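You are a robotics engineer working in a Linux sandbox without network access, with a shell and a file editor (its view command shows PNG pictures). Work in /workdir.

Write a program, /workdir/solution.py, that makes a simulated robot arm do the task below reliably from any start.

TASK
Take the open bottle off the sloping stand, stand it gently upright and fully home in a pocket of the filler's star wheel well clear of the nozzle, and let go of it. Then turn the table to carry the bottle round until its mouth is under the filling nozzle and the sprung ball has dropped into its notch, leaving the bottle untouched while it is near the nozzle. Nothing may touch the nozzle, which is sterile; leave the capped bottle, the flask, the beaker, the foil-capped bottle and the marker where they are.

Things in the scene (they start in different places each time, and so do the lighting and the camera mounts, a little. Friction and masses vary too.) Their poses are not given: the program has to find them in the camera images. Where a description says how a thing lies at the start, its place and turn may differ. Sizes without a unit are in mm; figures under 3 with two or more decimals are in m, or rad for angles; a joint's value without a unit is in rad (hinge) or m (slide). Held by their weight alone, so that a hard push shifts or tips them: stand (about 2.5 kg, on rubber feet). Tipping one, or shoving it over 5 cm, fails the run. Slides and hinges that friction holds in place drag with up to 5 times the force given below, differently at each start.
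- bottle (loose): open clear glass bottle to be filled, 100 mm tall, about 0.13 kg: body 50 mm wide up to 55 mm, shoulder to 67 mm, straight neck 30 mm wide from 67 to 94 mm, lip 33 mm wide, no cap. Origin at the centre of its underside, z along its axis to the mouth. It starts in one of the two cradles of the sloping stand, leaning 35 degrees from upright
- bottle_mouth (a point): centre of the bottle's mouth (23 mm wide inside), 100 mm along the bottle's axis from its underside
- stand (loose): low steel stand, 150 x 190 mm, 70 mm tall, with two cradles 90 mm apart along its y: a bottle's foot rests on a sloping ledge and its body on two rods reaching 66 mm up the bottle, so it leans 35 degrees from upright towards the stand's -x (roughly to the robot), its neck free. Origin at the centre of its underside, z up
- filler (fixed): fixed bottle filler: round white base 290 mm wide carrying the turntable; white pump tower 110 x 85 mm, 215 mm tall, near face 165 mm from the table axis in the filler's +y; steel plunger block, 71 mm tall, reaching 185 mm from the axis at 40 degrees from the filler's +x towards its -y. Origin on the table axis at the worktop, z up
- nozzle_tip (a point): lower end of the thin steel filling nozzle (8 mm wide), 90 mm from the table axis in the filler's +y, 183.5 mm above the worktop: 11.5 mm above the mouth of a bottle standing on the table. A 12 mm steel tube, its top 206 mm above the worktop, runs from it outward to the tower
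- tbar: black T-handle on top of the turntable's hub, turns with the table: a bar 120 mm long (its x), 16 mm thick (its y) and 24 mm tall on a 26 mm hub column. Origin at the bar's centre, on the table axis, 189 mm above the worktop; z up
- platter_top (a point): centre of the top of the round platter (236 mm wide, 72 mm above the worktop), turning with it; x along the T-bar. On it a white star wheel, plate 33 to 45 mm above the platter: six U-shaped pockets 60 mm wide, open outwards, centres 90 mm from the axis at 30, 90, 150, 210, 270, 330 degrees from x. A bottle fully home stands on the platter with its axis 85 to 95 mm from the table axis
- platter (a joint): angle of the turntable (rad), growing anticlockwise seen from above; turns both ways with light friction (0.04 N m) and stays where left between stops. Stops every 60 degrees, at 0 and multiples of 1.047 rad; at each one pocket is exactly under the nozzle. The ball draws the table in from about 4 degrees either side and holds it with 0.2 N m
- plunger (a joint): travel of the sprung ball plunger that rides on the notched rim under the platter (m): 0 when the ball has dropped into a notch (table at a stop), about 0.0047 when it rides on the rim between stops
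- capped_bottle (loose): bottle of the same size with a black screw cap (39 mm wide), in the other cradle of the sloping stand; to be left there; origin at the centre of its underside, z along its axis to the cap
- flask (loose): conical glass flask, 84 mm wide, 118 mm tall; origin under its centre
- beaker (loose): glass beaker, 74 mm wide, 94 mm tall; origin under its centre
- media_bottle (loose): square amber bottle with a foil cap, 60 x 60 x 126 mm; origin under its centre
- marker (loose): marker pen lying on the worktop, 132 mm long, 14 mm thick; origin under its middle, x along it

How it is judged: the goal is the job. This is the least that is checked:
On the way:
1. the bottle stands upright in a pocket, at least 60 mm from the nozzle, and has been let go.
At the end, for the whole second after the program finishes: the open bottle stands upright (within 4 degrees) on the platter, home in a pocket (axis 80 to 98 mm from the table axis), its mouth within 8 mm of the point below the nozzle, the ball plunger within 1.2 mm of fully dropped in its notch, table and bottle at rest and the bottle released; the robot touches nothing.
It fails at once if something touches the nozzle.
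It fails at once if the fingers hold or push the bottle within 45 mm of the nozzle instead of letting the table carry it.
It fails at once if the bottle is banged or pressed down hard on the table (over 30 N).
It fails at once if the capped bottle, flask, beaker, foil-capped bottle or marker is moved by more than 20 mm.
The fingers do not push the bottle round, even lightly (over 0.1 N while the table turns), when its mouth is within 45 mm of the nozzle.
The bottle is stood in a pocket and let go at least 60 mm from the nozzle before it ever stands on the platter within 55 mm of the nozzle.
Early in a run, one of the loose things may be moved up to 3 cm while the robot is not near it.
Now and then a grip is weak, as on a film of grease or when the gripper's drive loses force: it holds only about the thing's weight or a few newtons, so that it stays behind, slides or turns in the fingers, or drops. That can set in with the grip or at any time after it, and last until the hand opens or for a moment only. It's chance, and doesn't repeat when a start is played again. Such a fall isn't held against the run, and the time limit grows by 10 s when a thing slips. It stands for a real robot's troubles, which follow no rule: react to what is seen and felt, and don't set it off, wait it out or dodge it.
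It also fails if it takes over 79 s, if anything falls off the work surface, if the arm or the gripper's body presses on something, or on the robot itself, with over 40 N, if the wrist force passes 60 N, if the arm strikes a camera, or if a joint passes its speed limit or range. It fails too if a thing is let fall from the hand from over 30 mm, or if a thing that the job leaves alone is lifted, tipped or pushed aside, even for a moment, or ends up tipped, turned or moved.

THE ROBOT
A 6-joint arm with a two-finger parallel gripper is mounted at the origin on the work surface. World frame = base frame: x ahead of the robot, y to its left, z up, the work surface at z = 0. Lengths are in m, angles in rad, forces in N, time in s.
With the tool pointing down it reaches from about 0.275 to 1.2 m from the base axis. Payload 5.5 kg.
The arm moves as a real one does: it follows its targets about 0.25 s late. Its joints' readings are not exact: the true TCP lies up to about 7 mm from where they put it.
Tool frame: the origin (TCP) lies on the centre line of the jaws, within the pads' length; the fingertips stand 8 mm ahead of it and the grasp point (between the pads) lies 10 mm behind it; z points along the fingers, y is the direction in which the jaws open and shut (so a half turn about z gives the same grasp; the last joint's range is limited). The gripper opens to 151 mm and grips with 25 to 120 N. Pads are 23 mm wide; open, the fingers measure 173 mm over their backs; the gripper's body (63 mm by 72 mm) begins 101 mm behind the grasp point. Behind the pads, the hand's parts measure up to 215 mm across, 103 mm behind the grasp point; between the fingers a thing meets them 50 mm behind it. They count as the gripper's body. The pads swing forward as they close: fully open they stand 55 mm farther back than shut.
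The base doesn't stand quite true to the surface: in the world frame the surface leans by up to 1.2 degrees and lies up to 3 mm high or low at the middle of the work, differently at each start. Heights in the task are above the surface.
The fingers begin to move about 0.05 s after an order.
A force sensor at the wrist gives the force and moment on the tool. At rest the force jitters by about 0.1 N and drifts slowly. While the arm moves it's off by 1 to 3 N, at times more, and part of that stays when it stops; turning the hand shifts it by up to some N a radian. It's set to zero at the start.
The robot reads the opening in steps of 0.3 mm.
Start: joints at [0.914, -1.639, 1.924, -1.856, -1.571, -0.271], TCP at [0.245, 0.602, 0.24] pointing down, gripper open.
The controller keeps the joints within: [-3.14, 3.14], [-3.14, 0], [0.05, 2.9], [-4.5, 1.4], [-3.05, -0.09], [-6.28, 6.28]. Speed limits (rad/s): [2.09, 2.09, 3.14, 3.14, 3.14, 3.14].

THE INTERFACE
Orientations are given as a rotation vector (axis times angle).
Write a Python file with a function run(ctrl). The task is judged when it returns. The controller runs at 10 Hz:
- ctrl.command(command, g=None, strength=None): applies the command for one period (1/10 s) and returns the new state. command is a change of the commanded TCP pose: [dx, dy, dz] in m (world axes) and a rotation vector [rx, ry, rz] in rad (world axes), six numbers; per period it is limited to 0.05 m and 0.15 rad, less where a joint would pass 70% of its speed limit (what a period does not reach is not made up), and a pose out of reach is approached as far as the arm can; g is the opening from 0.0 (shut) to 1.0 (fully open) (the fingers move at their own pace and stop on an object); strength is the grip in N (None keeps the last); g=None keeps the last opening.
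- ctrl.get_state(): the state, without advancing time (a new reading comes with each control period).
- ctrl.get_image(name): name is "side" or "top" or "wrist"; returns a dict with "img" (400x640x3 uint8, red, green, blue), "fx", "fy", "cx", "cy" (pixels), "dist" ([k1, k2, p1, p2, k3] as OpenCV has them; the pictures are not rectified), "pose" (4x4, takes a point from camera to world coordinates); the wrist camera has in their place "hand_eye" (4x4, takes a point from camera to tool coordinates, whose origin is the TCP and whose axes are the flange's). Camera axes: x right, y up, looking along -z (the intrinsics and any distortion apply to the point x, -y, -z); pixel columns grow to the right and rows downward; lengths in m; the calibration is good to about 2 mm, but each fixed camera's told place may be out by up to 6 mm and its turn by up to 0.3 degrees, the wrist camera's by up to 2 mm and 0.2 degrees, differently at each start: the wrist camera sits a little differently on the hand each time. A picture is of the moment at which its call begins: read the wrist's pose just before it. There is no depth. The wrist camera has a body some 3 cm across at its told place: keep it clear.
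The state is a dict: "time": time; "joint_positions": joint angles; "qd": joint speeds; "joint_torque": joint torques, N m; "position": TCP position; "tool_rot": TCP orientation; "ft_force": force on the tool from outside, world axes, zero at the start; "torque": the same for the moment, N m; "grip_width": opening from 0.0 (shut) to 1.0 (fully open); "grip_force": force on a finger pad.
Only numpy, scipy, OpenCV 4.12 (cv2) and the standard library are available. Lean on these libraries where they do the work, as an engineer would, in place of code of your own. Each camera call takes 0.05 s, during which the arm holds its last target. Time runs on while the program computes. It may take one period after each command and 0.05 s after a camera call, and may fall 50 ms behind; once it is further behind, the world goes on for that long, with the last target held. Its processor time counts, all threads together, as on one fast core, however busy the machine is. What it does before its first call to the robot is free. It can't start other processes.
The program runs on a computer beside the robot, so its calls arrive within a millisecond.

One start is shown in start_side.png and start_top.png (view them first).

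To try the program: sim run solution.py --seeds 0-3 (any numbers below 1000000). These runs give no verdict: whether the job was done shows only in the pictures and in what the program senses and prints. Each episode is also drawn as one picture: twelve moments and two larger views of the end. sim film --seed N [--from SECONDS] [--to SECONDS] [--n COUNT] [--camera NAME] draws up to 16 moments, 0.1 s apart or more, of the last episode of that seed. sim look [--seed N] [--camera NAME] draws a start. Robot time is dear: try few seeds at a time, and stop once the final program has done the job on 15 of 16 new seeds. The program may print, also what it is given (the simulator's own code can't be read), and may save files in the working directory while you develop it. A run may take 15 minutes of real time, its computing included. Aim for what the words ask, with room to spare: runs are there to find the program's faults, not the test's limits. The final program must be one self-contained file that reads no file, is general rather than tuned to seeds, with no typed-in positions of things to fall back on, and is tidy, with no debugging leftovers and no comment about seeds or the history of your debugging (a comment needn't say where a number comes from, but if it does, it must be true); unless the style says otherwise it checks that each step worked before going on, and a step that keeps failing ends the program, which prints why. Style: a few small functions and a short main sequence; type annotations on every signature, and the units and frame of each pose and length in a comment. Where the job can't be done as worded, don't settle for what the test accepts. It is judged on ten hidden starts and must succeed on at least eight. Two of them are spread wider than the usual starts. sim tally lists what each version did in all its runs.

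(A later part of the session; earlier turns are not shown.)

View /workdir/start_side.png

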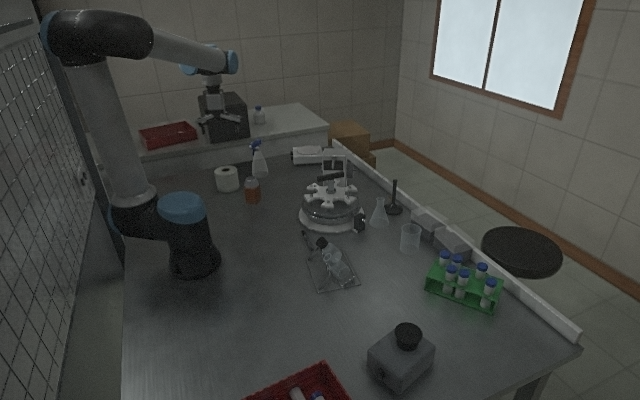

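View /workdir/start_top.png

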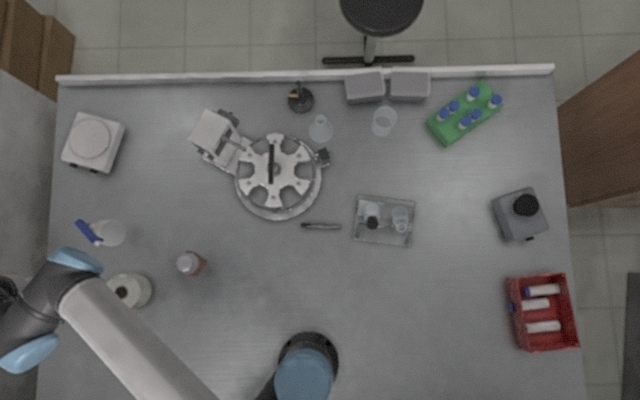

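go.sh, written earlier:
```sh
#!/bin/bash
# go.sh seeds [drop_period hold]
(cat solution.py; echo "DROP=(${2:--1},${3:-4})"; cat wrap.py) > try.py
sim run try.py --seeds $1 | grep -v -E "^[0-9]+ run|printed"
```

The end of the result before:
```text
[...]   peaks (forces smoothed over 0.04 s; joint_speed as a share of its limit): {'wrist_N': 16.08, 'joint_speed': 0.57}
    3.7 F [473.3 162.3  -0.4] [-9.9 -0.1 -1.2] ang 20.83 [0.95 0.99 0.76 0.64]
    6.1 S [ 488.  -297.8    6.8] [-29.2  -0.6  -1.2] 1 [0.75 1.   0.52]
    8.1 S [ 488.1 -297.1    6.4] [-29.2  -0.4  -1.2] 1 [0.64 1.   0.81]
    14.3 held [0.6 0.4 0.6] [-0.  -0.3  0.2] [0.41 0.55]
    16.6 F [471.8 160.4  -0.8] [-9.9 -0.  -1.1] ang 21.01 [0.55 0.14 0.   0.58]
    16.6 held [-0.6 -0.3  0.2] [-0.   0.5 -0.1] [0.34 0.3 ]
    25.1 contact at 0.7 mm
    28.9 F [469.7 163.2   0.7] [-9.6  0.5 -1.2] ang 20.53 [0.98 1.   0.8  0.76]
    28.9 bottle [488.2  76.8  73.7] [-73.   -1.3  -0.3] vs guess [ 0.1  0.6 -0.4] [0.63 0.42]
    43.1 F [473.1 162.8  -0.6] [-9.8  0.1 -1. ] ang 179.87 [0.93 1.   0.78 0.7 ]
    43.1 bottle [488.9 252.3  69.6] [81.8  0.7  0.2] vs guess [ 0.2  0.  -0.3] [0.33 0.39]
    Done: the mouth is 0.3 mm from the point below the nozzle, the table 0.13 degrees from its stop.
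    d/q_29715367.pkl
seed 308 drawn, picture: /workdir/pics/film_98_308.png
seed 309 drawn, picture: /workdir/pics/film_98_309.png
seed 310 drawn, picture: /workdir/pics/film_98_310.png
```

```bash
cd /workdir; ./go.sh 308 2 6 | cut -c1-160
(cat solution.py; echo "DROP=(-1,4)"; cat wrap.py; cat <<'E'
_pl=place;_n=[0]
def place(arm,filler,bearing,grasp):
    global POCKET_RADIUS
    _n[0]+=1
    if _n[0]==1:
        _ltc=globals()['lower_to_contact']
        def l(arm,seated,up):
            sh=pose(0.009*filler.pocket(bearing)[:3,0]);arm.move(sh@arm.target,.05);arm.settle();return _ltc(arm,sh@seated,up)
        globals()['lower_to_contact']=l
        try: _pl(arm,filler,bearing,grasp)
        finally: globals()['lower_to_contact']=_ltc
    else: _pl(arm,filler,bearing,grasp)
E
) > tryA.py; sim run tryA.py --seeds 308 | cut -c1-160
```

```text
seed 308: ran (52.79 s, 1.04 s of it while the program computed)
  peaks (forces smoothed over 0.04 s; joint_speed as a share of its limit): {'wrist_N': 16.39, 'joint_speed': 0.58}
    3.2 F [500.8 178.3   2.8] [-18.8  -1.5   0.5] ang 20.92 [0.93 1.   0.79 0.62]
    5.3 S [ 592.8 -253.5   -0.5] [-15.1  -1.3  -1. ] -1 [0.8  1.   0.46]
    7.3 S [ 592.9 -253.2    1.7] [-15.8  -1.3  -0.6] -1 [0.76 0.99 0.48]
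    10.8 INJECT
    11.1 WEAK 0.0 34.1
    Mishap: the fingers have no firm hold.
    11.2 weak over 0.0 34.1
    13.8 bottle [ 611.1 -305.5   28.7] [-16.1 -36.4  -0.8] vs guess [ 2.1 -0.7 -1.4] [0.45 0.13]
    16.1 bottle [ 609.9 -305.1   28.2] [-15.6 -36.4  -0.8] vs guess [-1.3  0.1  0.4] [0.51 0.37]
    22.1 held [1.5 0.8 1.5] [ 0.  -0.8 -0.1] [0.29 0.38]
    24.6 F [498.9 174.4   2.2] [-18.8  -1.5   0.5] ang 21.09 [0.45 0.19 0.   0.17]
    24.6 held [-1.2 -0.1  0.6] [-0.   0.8 -0. ] [0.36 0.37]
    33.4 contact at -0.2 mm
    37.2 F [494.8 177.1   2.8] [-18.4  -0.9   0.1] ang 20.54 [0.88 1.   0.78 0.63]
    37.2 bottle [497.9  86.5  75.7] [-88.4  -0.5   1.2] vs guess [1.4 0.8 0.5] [0.42 0.63]
    51.3 F [500.7 178.3   2.8] [-18.8  -1.5   0.5] ang 180.17 [0.95 0.99 0.79 0.48]
    51.3 bottle [527.6 264.6  75.5] [74.8 -0.6 -1.2] vs guess [ 1.4  0.1 -0. ] [0.38 0.33]
    Done: the mouth is 1.0 mm from the point below the nozzle, the table 0.17 degrees from its stop.
    d/q_25585908.pkl
seed 308 drawn, picture: /workdir/pics/film_99_308.png
seed 308: ran (65.74 s, 1.69 s of it while the program computed)
  peaks (forces smoothed over 0.04 s; joint_speed as a share of its limit): {'wrist_N': 16.08, 'joint_speed': 0.59}
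  printed:
    3.6 F [500.8 178.3   2.8] [-18.8  -1.5   0.5] ang 20.93 [0.92 1.   0.79 0.61]
    5.8 S [ 592.7 -253.4   -1.1] [-15.1  -1.4  -1.1] -1 [0.8  1.   0.45]
    7.7 S [ 593.  -253.3    1.5] [-15.7  -1.3  -0.7] -1 [0.75 0.99 0.48]
    13.9 held [2.2 0.4 0.1] [ 0.  -1.  -0.1] [0.29 0.38]
    16.5 F [499.  174.5   2.2] [-18.8  -1.5   0.5] ang 21.07 [0.49 0.18 0.   0.18]
    16.5 held [-1.6 -0.1  0.6] [-0.   1.  -0.1] [0.33 0.37]
    26.0 contact at -0.7 mm
    29.8 F [494.6 177.1   2.9] [-18.4  -0.8   0.1] ang 20.51 [0.91 1.   0.77 0.69]
    29.8 bottle [497.4  77.9  75.9] [-87.4  -0.2   0.8] vs guess [9.9 0.2 0.7] [0.48 0.63]
    32.8 bottle [500.2  75.4  77. ] [-87.   -0.1   0.7] vs guess [2.7 2.7 1. ] [0.47 0.71]
    37.9 held [ 0.7  0.5 -0.2] [ 0.  -0.3 -0.1] [0.31 0.33]
    38.7 F [497.7 177.2  -0.2] [-18.5  -0.8   0.1] ang 20.82 [0.24 0.1  0.   0.1 ]
    38.7 held [0.3 0.1 0.5] [ 0.  -0.1 -0.1] [0.3  0.35]
    46.4 contact at 5.2 mm
    50.1 F [494.8 177.1   3. ] [-18.5  -0.9   0.1] ang 20.74 [0.88 1.   0.78 0.68]
    50.1 bottle [497.4  91.   76. ] [-87.4  -0.3   1.1] vs guess [-3.1  0.3  0.7] [0.36 0.55]
    64.3 F [500.7 178.3   2.8] [-18.8  -1.5   0.5] ang 180.18 [0.93 0.99 0.78 0.49]
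    64.3 bottle [525.9 260.2  75.7] [72.8 -0.3 -0.9] vs guess [-3.2  0.4  0.2] [0.35 0.39]
    Done: the mouth is 3.8 mm from the point below the nozzle, the table 0.18 degrees from its stop.
    d/q_25585908.pkl
seed 308 drawn, picture: /workdir/pics/film_100_308.png
1 run
```

```bash
cd /workdir; awk 'length>100{print FILENAME": "FNR}' solution.py; python3 -m pyflakes solution.py 2>&1 | head; grep -n -i -E "seed|debug|todo|find_bottle|view\.glass" solution.py; wc -l solution.py; diff v_prev.py solution.py | grep '^>' | head -130; sim run solution.py --seeds 400-407 | grep -v -E "drawn|printed" | cut -c1-170
```

```text
978 solution.py
> The fixed cameras find the filler and the stand roughly; outlines fitted to wrist pictures place
> FAINT_TINT = 0.008                            # a smaller colour difference counts for little
>     Glass shows only faintly in brightness, but its colour mostly differs a little from the
>     worktop's. The tint measures that difference: 0 on the worktop, up to about 1 on glass.
>         self.shot, self.camera = shot, camera
>         self.to_tint = np.float32(glass / (glass @ glass + FAINT_TINT ** 2))
>         tint = self.colour @ self.to_tint * unclipped
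> def lines(look: str, *polylines: Any) -> Shape:
>     """Fixed edges as lists of points (m); the inside lies to the right of each, seen from above."""
>     return Shape(look, lambda view, frame: segments)
> MOUTH = lines("dark", ring(0.0115, 0.1)[::-1], ring(0.016, 0.1))  # darker to each side of the lip
> STAND = lines("any",
>               [(0.075, 0.095, 0.005), (-0.075, 0.095, 0.005),
> TOWER = lines("any", [(0.055, 0.25, 0.215), (0.055, 0.165, 0.215),
>                       (-0.055, 0.165, 0.215), (-0.055, 0.25, 0.215)])
> Scored = tuple[float, Stand]  # the higher, the likelier
> 
> 
>     strength = (outward[..., 0] if look == "dark" else np.abs(outward[..., 0])) - crossing[..., 0]
>     if look == "glass":  # even a faint edge in brightness counts, and so does a fall in tint
>         untinted = np.clip(-outward[..., 1] - crossing[..., 1], -0.2, 2.0)
>         strength = 0.7 * np.tanh(2 * strength) + untinted
> WORK_CENTRE = np.array([0.55, 0.0, 0.0])  # the bench is searched about this world point, m
> def stands_on_caps(view: View, centre: Array, half: float, filler: Filler) -> list[Scored]:
>     """Likely stands within `half` of a world point (m), each built on a black cap."""
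>     return found
> 
> 
> def find_stands(top: View, side: View, filler: Filler) -> list[Stand]:
>     """Likely stands, best first. Glare may hide the cap from either camera, so both are asked."""
>     found = [(score + 2 * support(other, [stand.parts()[:2]], 3)[0], stand)
>              for view, other in ((top, side), (side, top))
>              for score, stand in stands_on_caps(view, WORK_CENTRE, WORK_HALF, filler)]
>     _, guess = max(stands_on_caps(view, last.frame[:3, 3], 0.17, filler), key=lambda item: item[0])
> def fit_bottle(view: View, guesses: list[Pose]) -> Pose:
>     """The likeliest of some poses of the bottle, refined."""
>     rough = likeliest(view, guesses, bottle_parts)
> def measure_bottle(view: View, guess: Pose) -> Pose:
>     """Pose of a bottle that lies about like the guess."""
>     return fit_bottle(view, [shift @ guess for shift in grid(0.008, 0.002)])
> 
> 
> def measure_seated(view: View, pocket: Pose) -> Pose | None:
>     """Pose of the bottle between a pocket's walls, or None if none is seen there."""
>     bottle = fit_bottle(view, [pocket @ pose((outward, sideways, 0))
>                                for outward in np.arange(-0.004, 0.017, 0.002)
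>                                for sideways in np.arange(-0.004, 0.005, 0.002)])
>     seen = support(view, [bottle_parts(bottle)])[0] > 0.3 or is_glass(view, bottle)
>     return bottle if seen else None
> 
> 
>     """Whether a bottle at this pose has about the tint of glass."""
>     return 0.35 < view.colour_in(bottle) @ view.to_tint < 3.0
> def measure_held(view: View, guess: Pose, former_lean: float = 0.0) -> Pose:
>     """Pose of the bottle in the fingers, where it may have slid down, or swung upright while it
>     still leaned (rad). The guess stands if the glass does not show."""
>                for swing in np.arange(-0.045, former_lean + 0.05, 0.045)]
> def find_fallen(view: View, filler: Filler, stand: Stand) -> Pose | None:
>     """The open bottle on the worktop; None if it is not seen there."""
>     found = [measure_bottle(view, guess) for guess in worktop_guesses(view, filler)
>     return best if best is not None and outlined(view, best) > 0.65 else None
>             arm.glass = view.colour_in(stand.cradle(stand.side))
>     view = arm.look()
>     return relative(measure_held(view, arm.tool @ np.linalg.inv(grasp), lean(bottle)), arm.tool)
>         grasp = relative(measure_held(view, arm.tool @ np.linalg.inv(grasp)), arm.tool)
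>     return lean(offset) < 0.1 and outward < 0.0055 and np.hypot(outward, sideways) < 0.007
>         if outlined(view, cradled := measure_bottle(view, stand.cradle(stand.side))) > 0.33:
>             return cradled
>         if (seated := measure_seated(view, filler.pocket(bearing))) is not None:
>             return seated
>         if (fallen := find_fallen(view, filler, stand)) is not None:
>             if not has_room(view, fallen, filler, stand):
>                 raise Failure("the bottle fell where the hand has no room to take it")
>             return fallen
>         nonlocal stand
>         stand = seen
>         return stand.cradle(stand.side)
>         return measure_bottle(view, bottle)
>             bottle = measure_seated(view, filler.pocket(bearing))
>             if bottle is None:
>             elif is_home(bottle, filler, bearing):
>     bottle = measure_seated(view, filler.pocket(bearing))
>     if bottle is None:
>         raise Failure("the table is at its stop, but the bottle is not seen under the nozzle")
>     miss = np.linalg.norm(relative(filler.frame, bottle)[:2, 3] - NOZZLE)
>     top, side = (View(shot, shot["pose"]) for shot in map(ctrl.get_image, ("top", "side")))
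>     stands = find_stands(top, side, filler)
seed 400: ran (45.25 s, 1.4 s of it while the program computed)
  peaks (forces smoothed over 0.04 s; joint_speed as a share of its limit): {'wrist_N': 17.08, 'joint_speed': 0.53}
    Done: the mouth is 1.3 mm from the point below the nozzle, the table 0.02 degrees from its stop.
seed 401: ran (43.73 s, 1.38 s of it while the program computed)
  peaks (forces smoothed over 0.04 s; joint_speed as a share of its limit): {'wrist_N': 14.3, 'joint_speed': 0.5}
    Done: the mouth is 1.8 mm from the point below the nozzle, the table 0.01 degrees from its stop.
seed 402: ran (43.31 s, 1.36 s of it while the program computed)
  peaks (forces smoothed over 0.04 s; joint_speed as a share of its limit): {'wrist_N': 17.15, 'joint_speed': 0.57}
    Done: the mouth is 2.8 mm from the point below the nozzle, the table 0.19 degrees from its stop.
seed 403: ran (43.47 s, 1.32 s of it while the program computed)
  peaks (forces smoothed over 0.04 s; joint_speed as a share of its limit): {'wrist_N': 19.09, 'joint_speed': 0.53}
    Done: the mouth is 2.1 mm from the point below the nozzle, the table 0.07 degrees from its stop.
seed 404: ran (47.18 s, 1.57 s of it while the program computed)
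  peaks (forces smoothed over 0.04 s; joint_speed as a share of its limit): {'wrist_N': 24.06, 'joint_speed': 0.54}
    Done: the mouth is 0.7 mm from the point below the nozzle, the table 0.08 degrees from its stop.
seed 405: ran (42.62 s, 1.17 s of it while the program computed)
  peaks (forces smoothed over 0.04 s; joint_speed as a share of its limit): {'wrist_N': 17.01, 'joint_speed': 0.52}
    Done: the mouth is 1.5 mm from the point below the nozzle, the table 0.02 degrees from its stop.
seed 406: ran (42.8 s, 1.45 s of it while the program computed)
  peaks (forces smoothed over 0.04 s; joint_speed as a share of its limit): {'wrist_N': 19.11, 'joint_speed': 0.54}
    Done: the mouth is 2.4 mm from the point below the nozzle, the table 0.03 degrees from its stop.
seed 407: ran (44.81 s, 1.16 s of it while the program computed)
  peaks (forces smoothed over 0.04 s; joint_speed as a share of its limit): {'wrist_N': 16.85, 'joint_speed': 0.57}
    Done: the mouth is 0.6 mm from the point below the nozzle, the table 0.09 degrees from its stop.
8 run
```

```bash
cd /workdir; sim run solution.py --seeds 408-415 | grep -v -E "drawn|printed" | cut -c1-170; sim tally | tail -12 | cut -c1-330; ls -t pics | head -17
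```

```text
seed 408: ran (44.39 s, 1.34 s of it while the program computed)
  peaks (forces smoothed over 0.04 s; joint_speed as a share of its limit): {'wrist_N': 16.43, 'joint_speed': 0.56}
    Done: the mouth is 0.4 mm from the point below the nozzle, the table 0.02 degrees from its stop.
seed 409: ran (44.26 s, 1.31 s of it while the program computed)
  peaks (forces smoothed over 0.04 s; joint_speed as a share of its limit): {'wrist_N': 17.52, 'joint_speed': 0.54}
    Done: the mouth is 0.8 mm from the point below the nozzle, the table 0.05 degrees from its stop.
seed 410: ran (43.84 s, 1.39 s of it while the program computed)
  peaks (forces smoothed over 0.04 s; joint_speed as a share of its limit): {'wrist_N': 16.17, 'joint_speed': 0.55}
    Stopped: the table is at its stop, but the bottle is not seen under the nozzle.
seed 411: ran (43.71 s, 1.36 s of it while the program computed)
  peaks (forces smoothed over 0.04 s; joint_speed as a share of its limit): {'wrist_N': 15.79, 'joint_speed': 0.51}
    Done: the mouth is 1.5 mm from the point below the nozzle, the table 0.10 degrees from its stop.
seed 412: ran (44.81 s, 1.36 s of it while the program computed)
  peaks (forces smoothed over 0.04 s; joint_speed as a share of its limit): {'wrist_N': 14.98, 'joint_speed': 0.56}
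    Done: the mouth is 0.2 mm from the point below the nozzle, the table 0.00 degrees from its stop.
seed 413: ran (44.16 s, 1.21 s of it while the program computed)
  peaks (forces smoothed over 0.04 s; joint_speed as a share of its limit): {'wrist_N': 14.36, 'joint_speed': 0.53}
    Done: the mouth is 2.8 mm from the point below the nozzle, the table 0.05 degrees from its stop.
seed 414: ran (43.97 s, 1.32 s of it while the program computed)
  peaks (forces smoothed over 0.04 s; joint_speed as a share of its limit): {'wrist_N': 14.29, 'joint_speed': 0.52}
    Done: the mouth is 0.7 mm from the point below the nozzle, the table 0.06 degrees from its stop.
seed 415: ran (44.38 s, 1.53 s of it while the program computed)
  peaks (forces smoothed over 0.04 s; joint_speed as a share of its limit): {'wrist_N': 15.18, 'joint_speed': 0.55}
    Done: the mouth is 1.4 mm from the point below the nozzle, the table 0.10 degrees from its stop.
8 run
version 16, try.py: 1 runs, on seeds 10; peak wrist force 16 N, highest fall 48 mm, largest shift of a thing to be left alone 4 mm
version 17, try.py: 1 runs, on seeds 12; peak wrist force 15 N, highest fall 34 mm, largest shift of a thing to be left alone 0 mm
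version 18, tryA.py: 1 runs, on seeds 14; peak wrist force 15 N, highest fall 0 mm, largest shift of a thing to be left alone 0 mm
version 19, tryB.py: 1 runs, on seeds 11; peak wrist force 22 N, highest fall 0 mm, largest shift of a thing to be left alone 0 mm
version 20, solution.py: 8 runs, on seeds 100-107; peak wrist force 22 N, highest fall 0 mm, largest shift of a thing to be left alone 0 mm
version 21, tryA.py: 1 runs, on seeds 106; peak wrist force 13 N, highest fall 0 mm, largest shift of a thing to be left alone 0 mm
version 22, solution.py: 16 runs, on seeds 300-315; peak wrist force 24 N, highest fall 0 mm, largest shift of a thing to be left alone 0 mm
version 23, try.py: 3 runs, on seeds 308-310; peak wrist force 26 N, highest fall 75 mm, largest shift of a thing to be left alone 0 mm
version 24, try.py: 3 runs, on seeds 308-310; peak wrist force 16 N, highest fall 0 mm, largest shift of a thing to be left alone 0 mm
version 25, try.py: 1 runs, on seeds 308; peak wrist force 16 N, highest fall 0 mm, largest shift of a thing to be left alone 0 mm
version 26, tryA.py: 1 runs, on seeds 308; peak wrist force 16 N, highest fall 0 mm, largest shift of a thing to be left alone 0 mm
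version 27, solution.py as it stands: 16 runs, on seeds 400-415; peak wrist force 24 N, highest fall 0 mm, largest shift of a thing to be left alone 0 mm
film_116_415.png
film_116_414.png
film_116_413.png
film_116_412.png
film_116_411.png
film_116_410.png
film_116_409.png
film_116_408.png
film_108_407.png
film_108_406.png
film_108_405.png
film_108_404.png
film_108_403.png
film_108_402.png
film_108_401.png
film_108_400.png
film_100_308.png
```

View /workdir/pics/film_116_410.png

View /workdir/pics/film_108_404.png

```bash
cd /workdir; python3 -c "
import cv2
L=[cv2.resize(cv2.imread(f)[775:975,130:350],None,fx=4,fy=4,interpolation=cv2.INTER_CUBIC) for f in ('pics/film_116_410.png','pics/film_108_404.png')]
cv2.imwrite('m.png',cv2.hconcat(L))"; sim tally | head -16 | cut -c1-200
```

View /workdir/m.png

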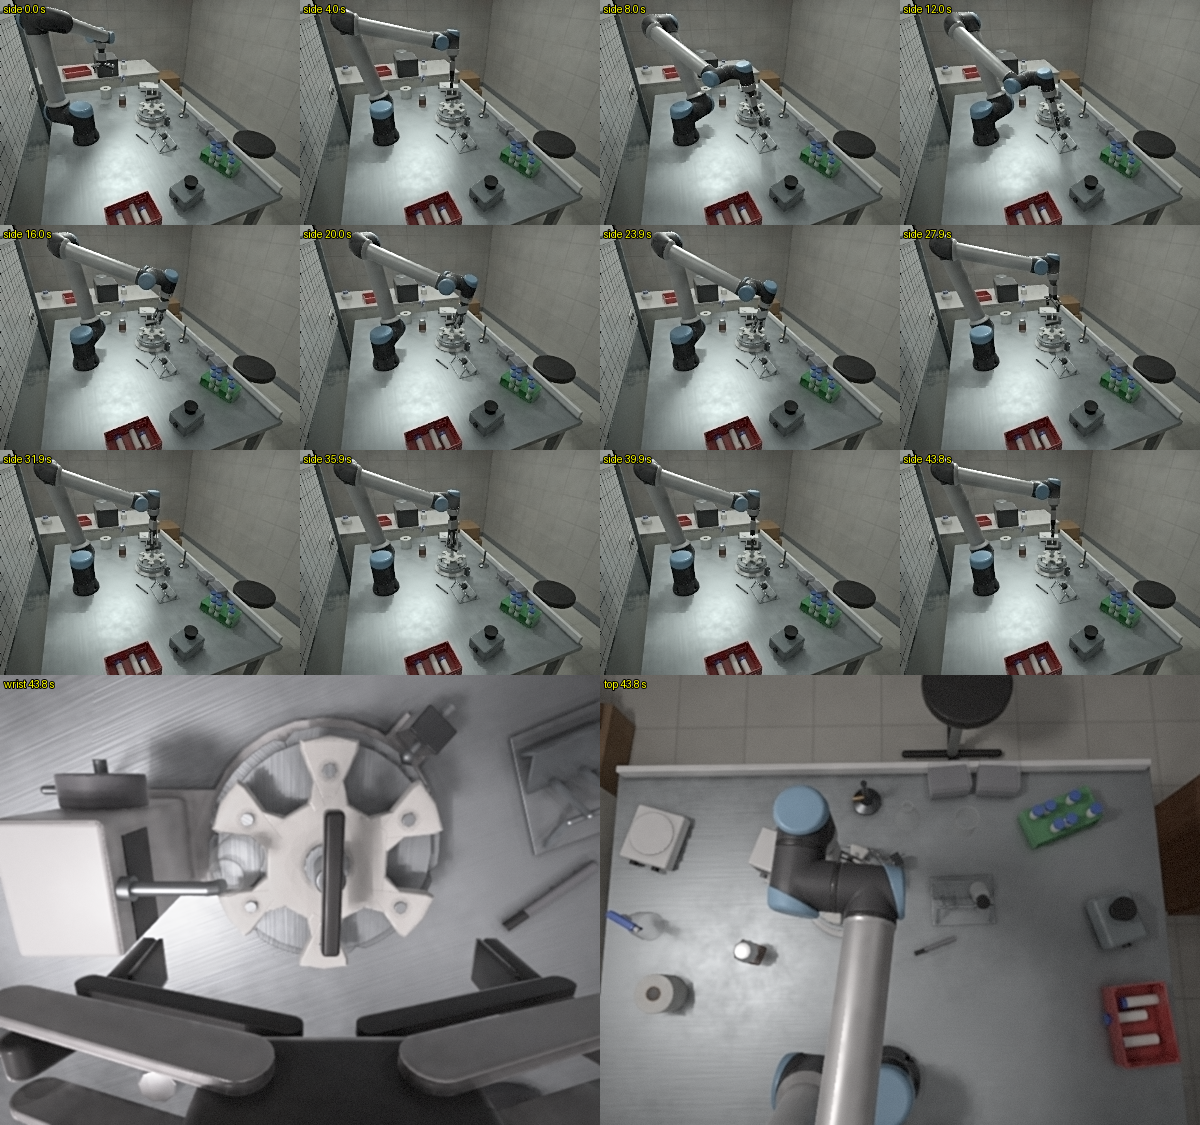

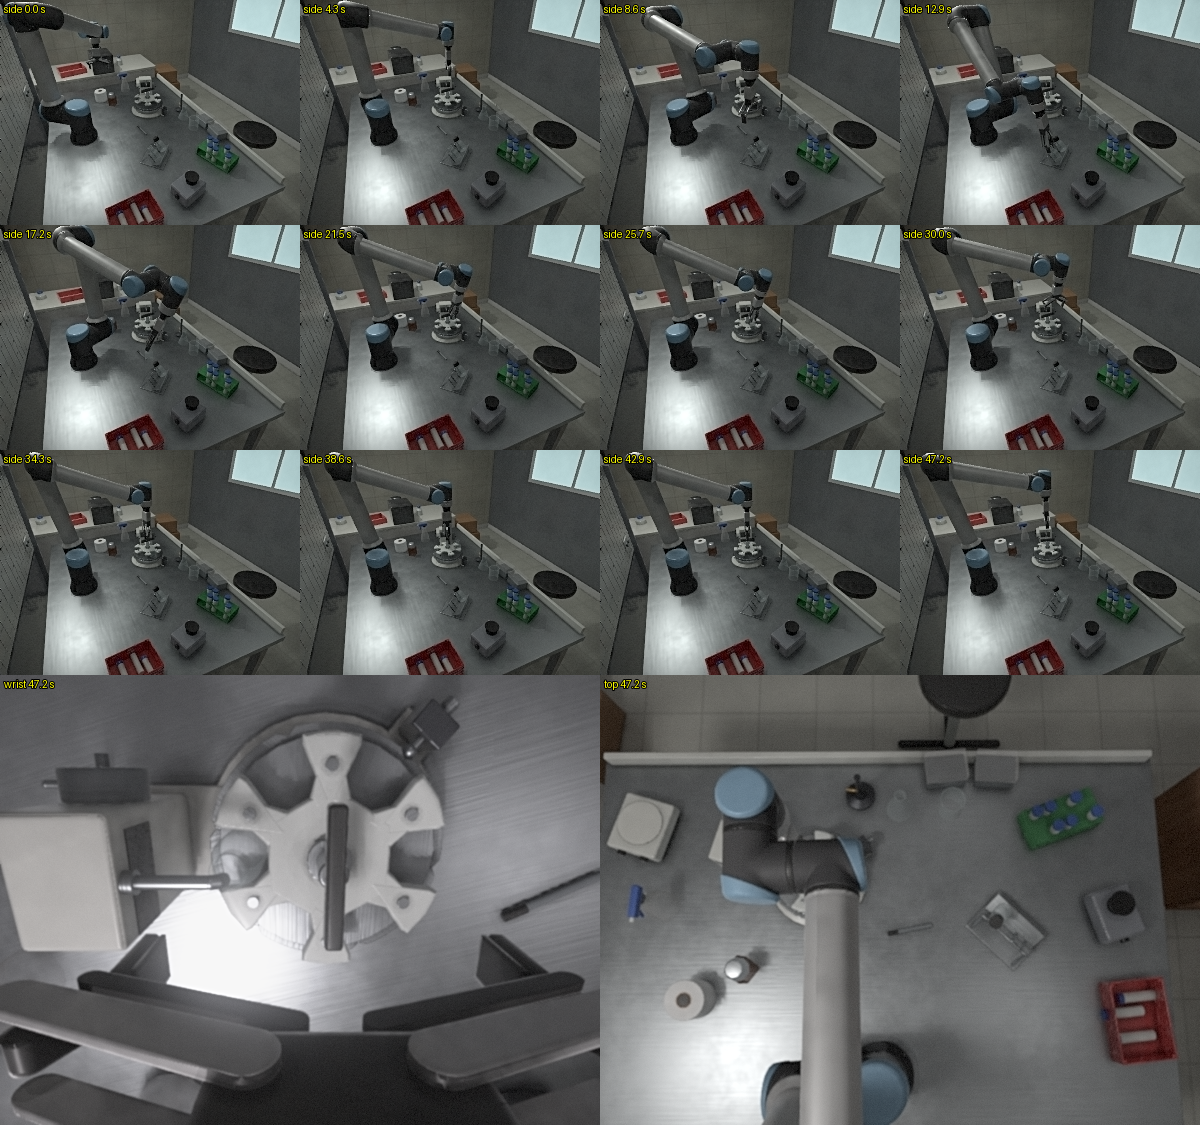

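```text
versions 1-15: 63 runs
version 16, try.py: 1 runs, on seeds 10; peak wrist force 16 N, highest fall 48 mm, largest shift of a thing to be left alone 4 mm
version 17, try.py: 1 runs, on seeds 12; peak wrist force 15 N, highest fall 34 mm, largest shift of a thing to be left alone 0 mm
version 18, tryA.py: 1 runs, on seeds 14; peak wrist force 15 N, highest fall 0 mm, largest shift of a thing to be left alone 0 mm
version 19, tryB.py: 1 runs, on seeds 11; peak wrist force 22 N, highest fall 0 mm, largest shift of a thing to be left alone 0 mm
version 20, solution.py: 8 runs, on seeds 100-107; peak wrist force 22 N, highest fall 0 mm, largest shift of a thing to be left alone 0 mm
version 21, tryA.py: 1 runs, on seeds 106; peak wrist force 13 N, highest fall 0 mm, largest shift of a thing to be left alone 0 mm
version 22, solution.py: 16 runs, on seeds 300-315; peak wrist force 24 N, highest fall 0 mm, largest shift of a thing to be left alone 0 mm
version 23, try.py: 3 runs, on seeds 308-310; peak wrist force 26 N, highest fall 75 mm, largest shift of a thing to be left alone 0 mm
version 24, try.py: 3 runs, on seeds 308-310; peak wrist force 16 N, highest fall 0 mm, largest shift of a thing to be left alone 0 mm
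version 25, try.py: 1 runs, on seeds 308; peak wrist force 16 N, highest fall 0 mm, largest shift of a thing to be left alone 0 mm
version 26, tryA.py: 1 runs, on seeds 308; peak wrist force 16 N, highest fall 0 mm, largest shift of a thing to be left alone 0 mm
version 27, solution.py as it stands: 16 runs, on seeds 400-415; peak wrist force 24 N, highest fall 0 mm, largest shift of a thing to be left alone 0 mm
```

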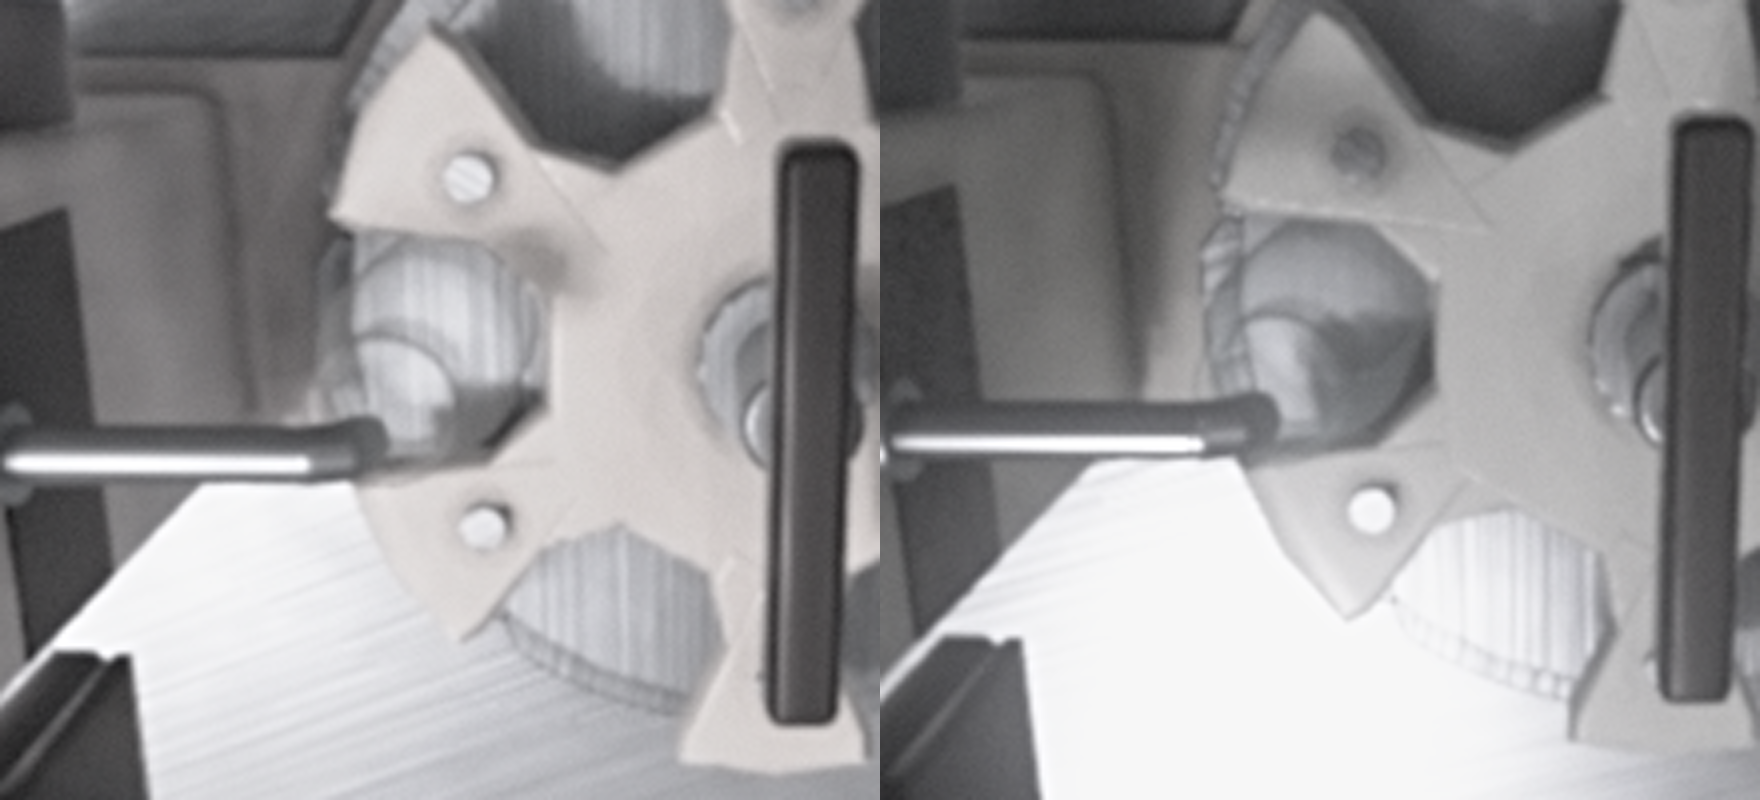

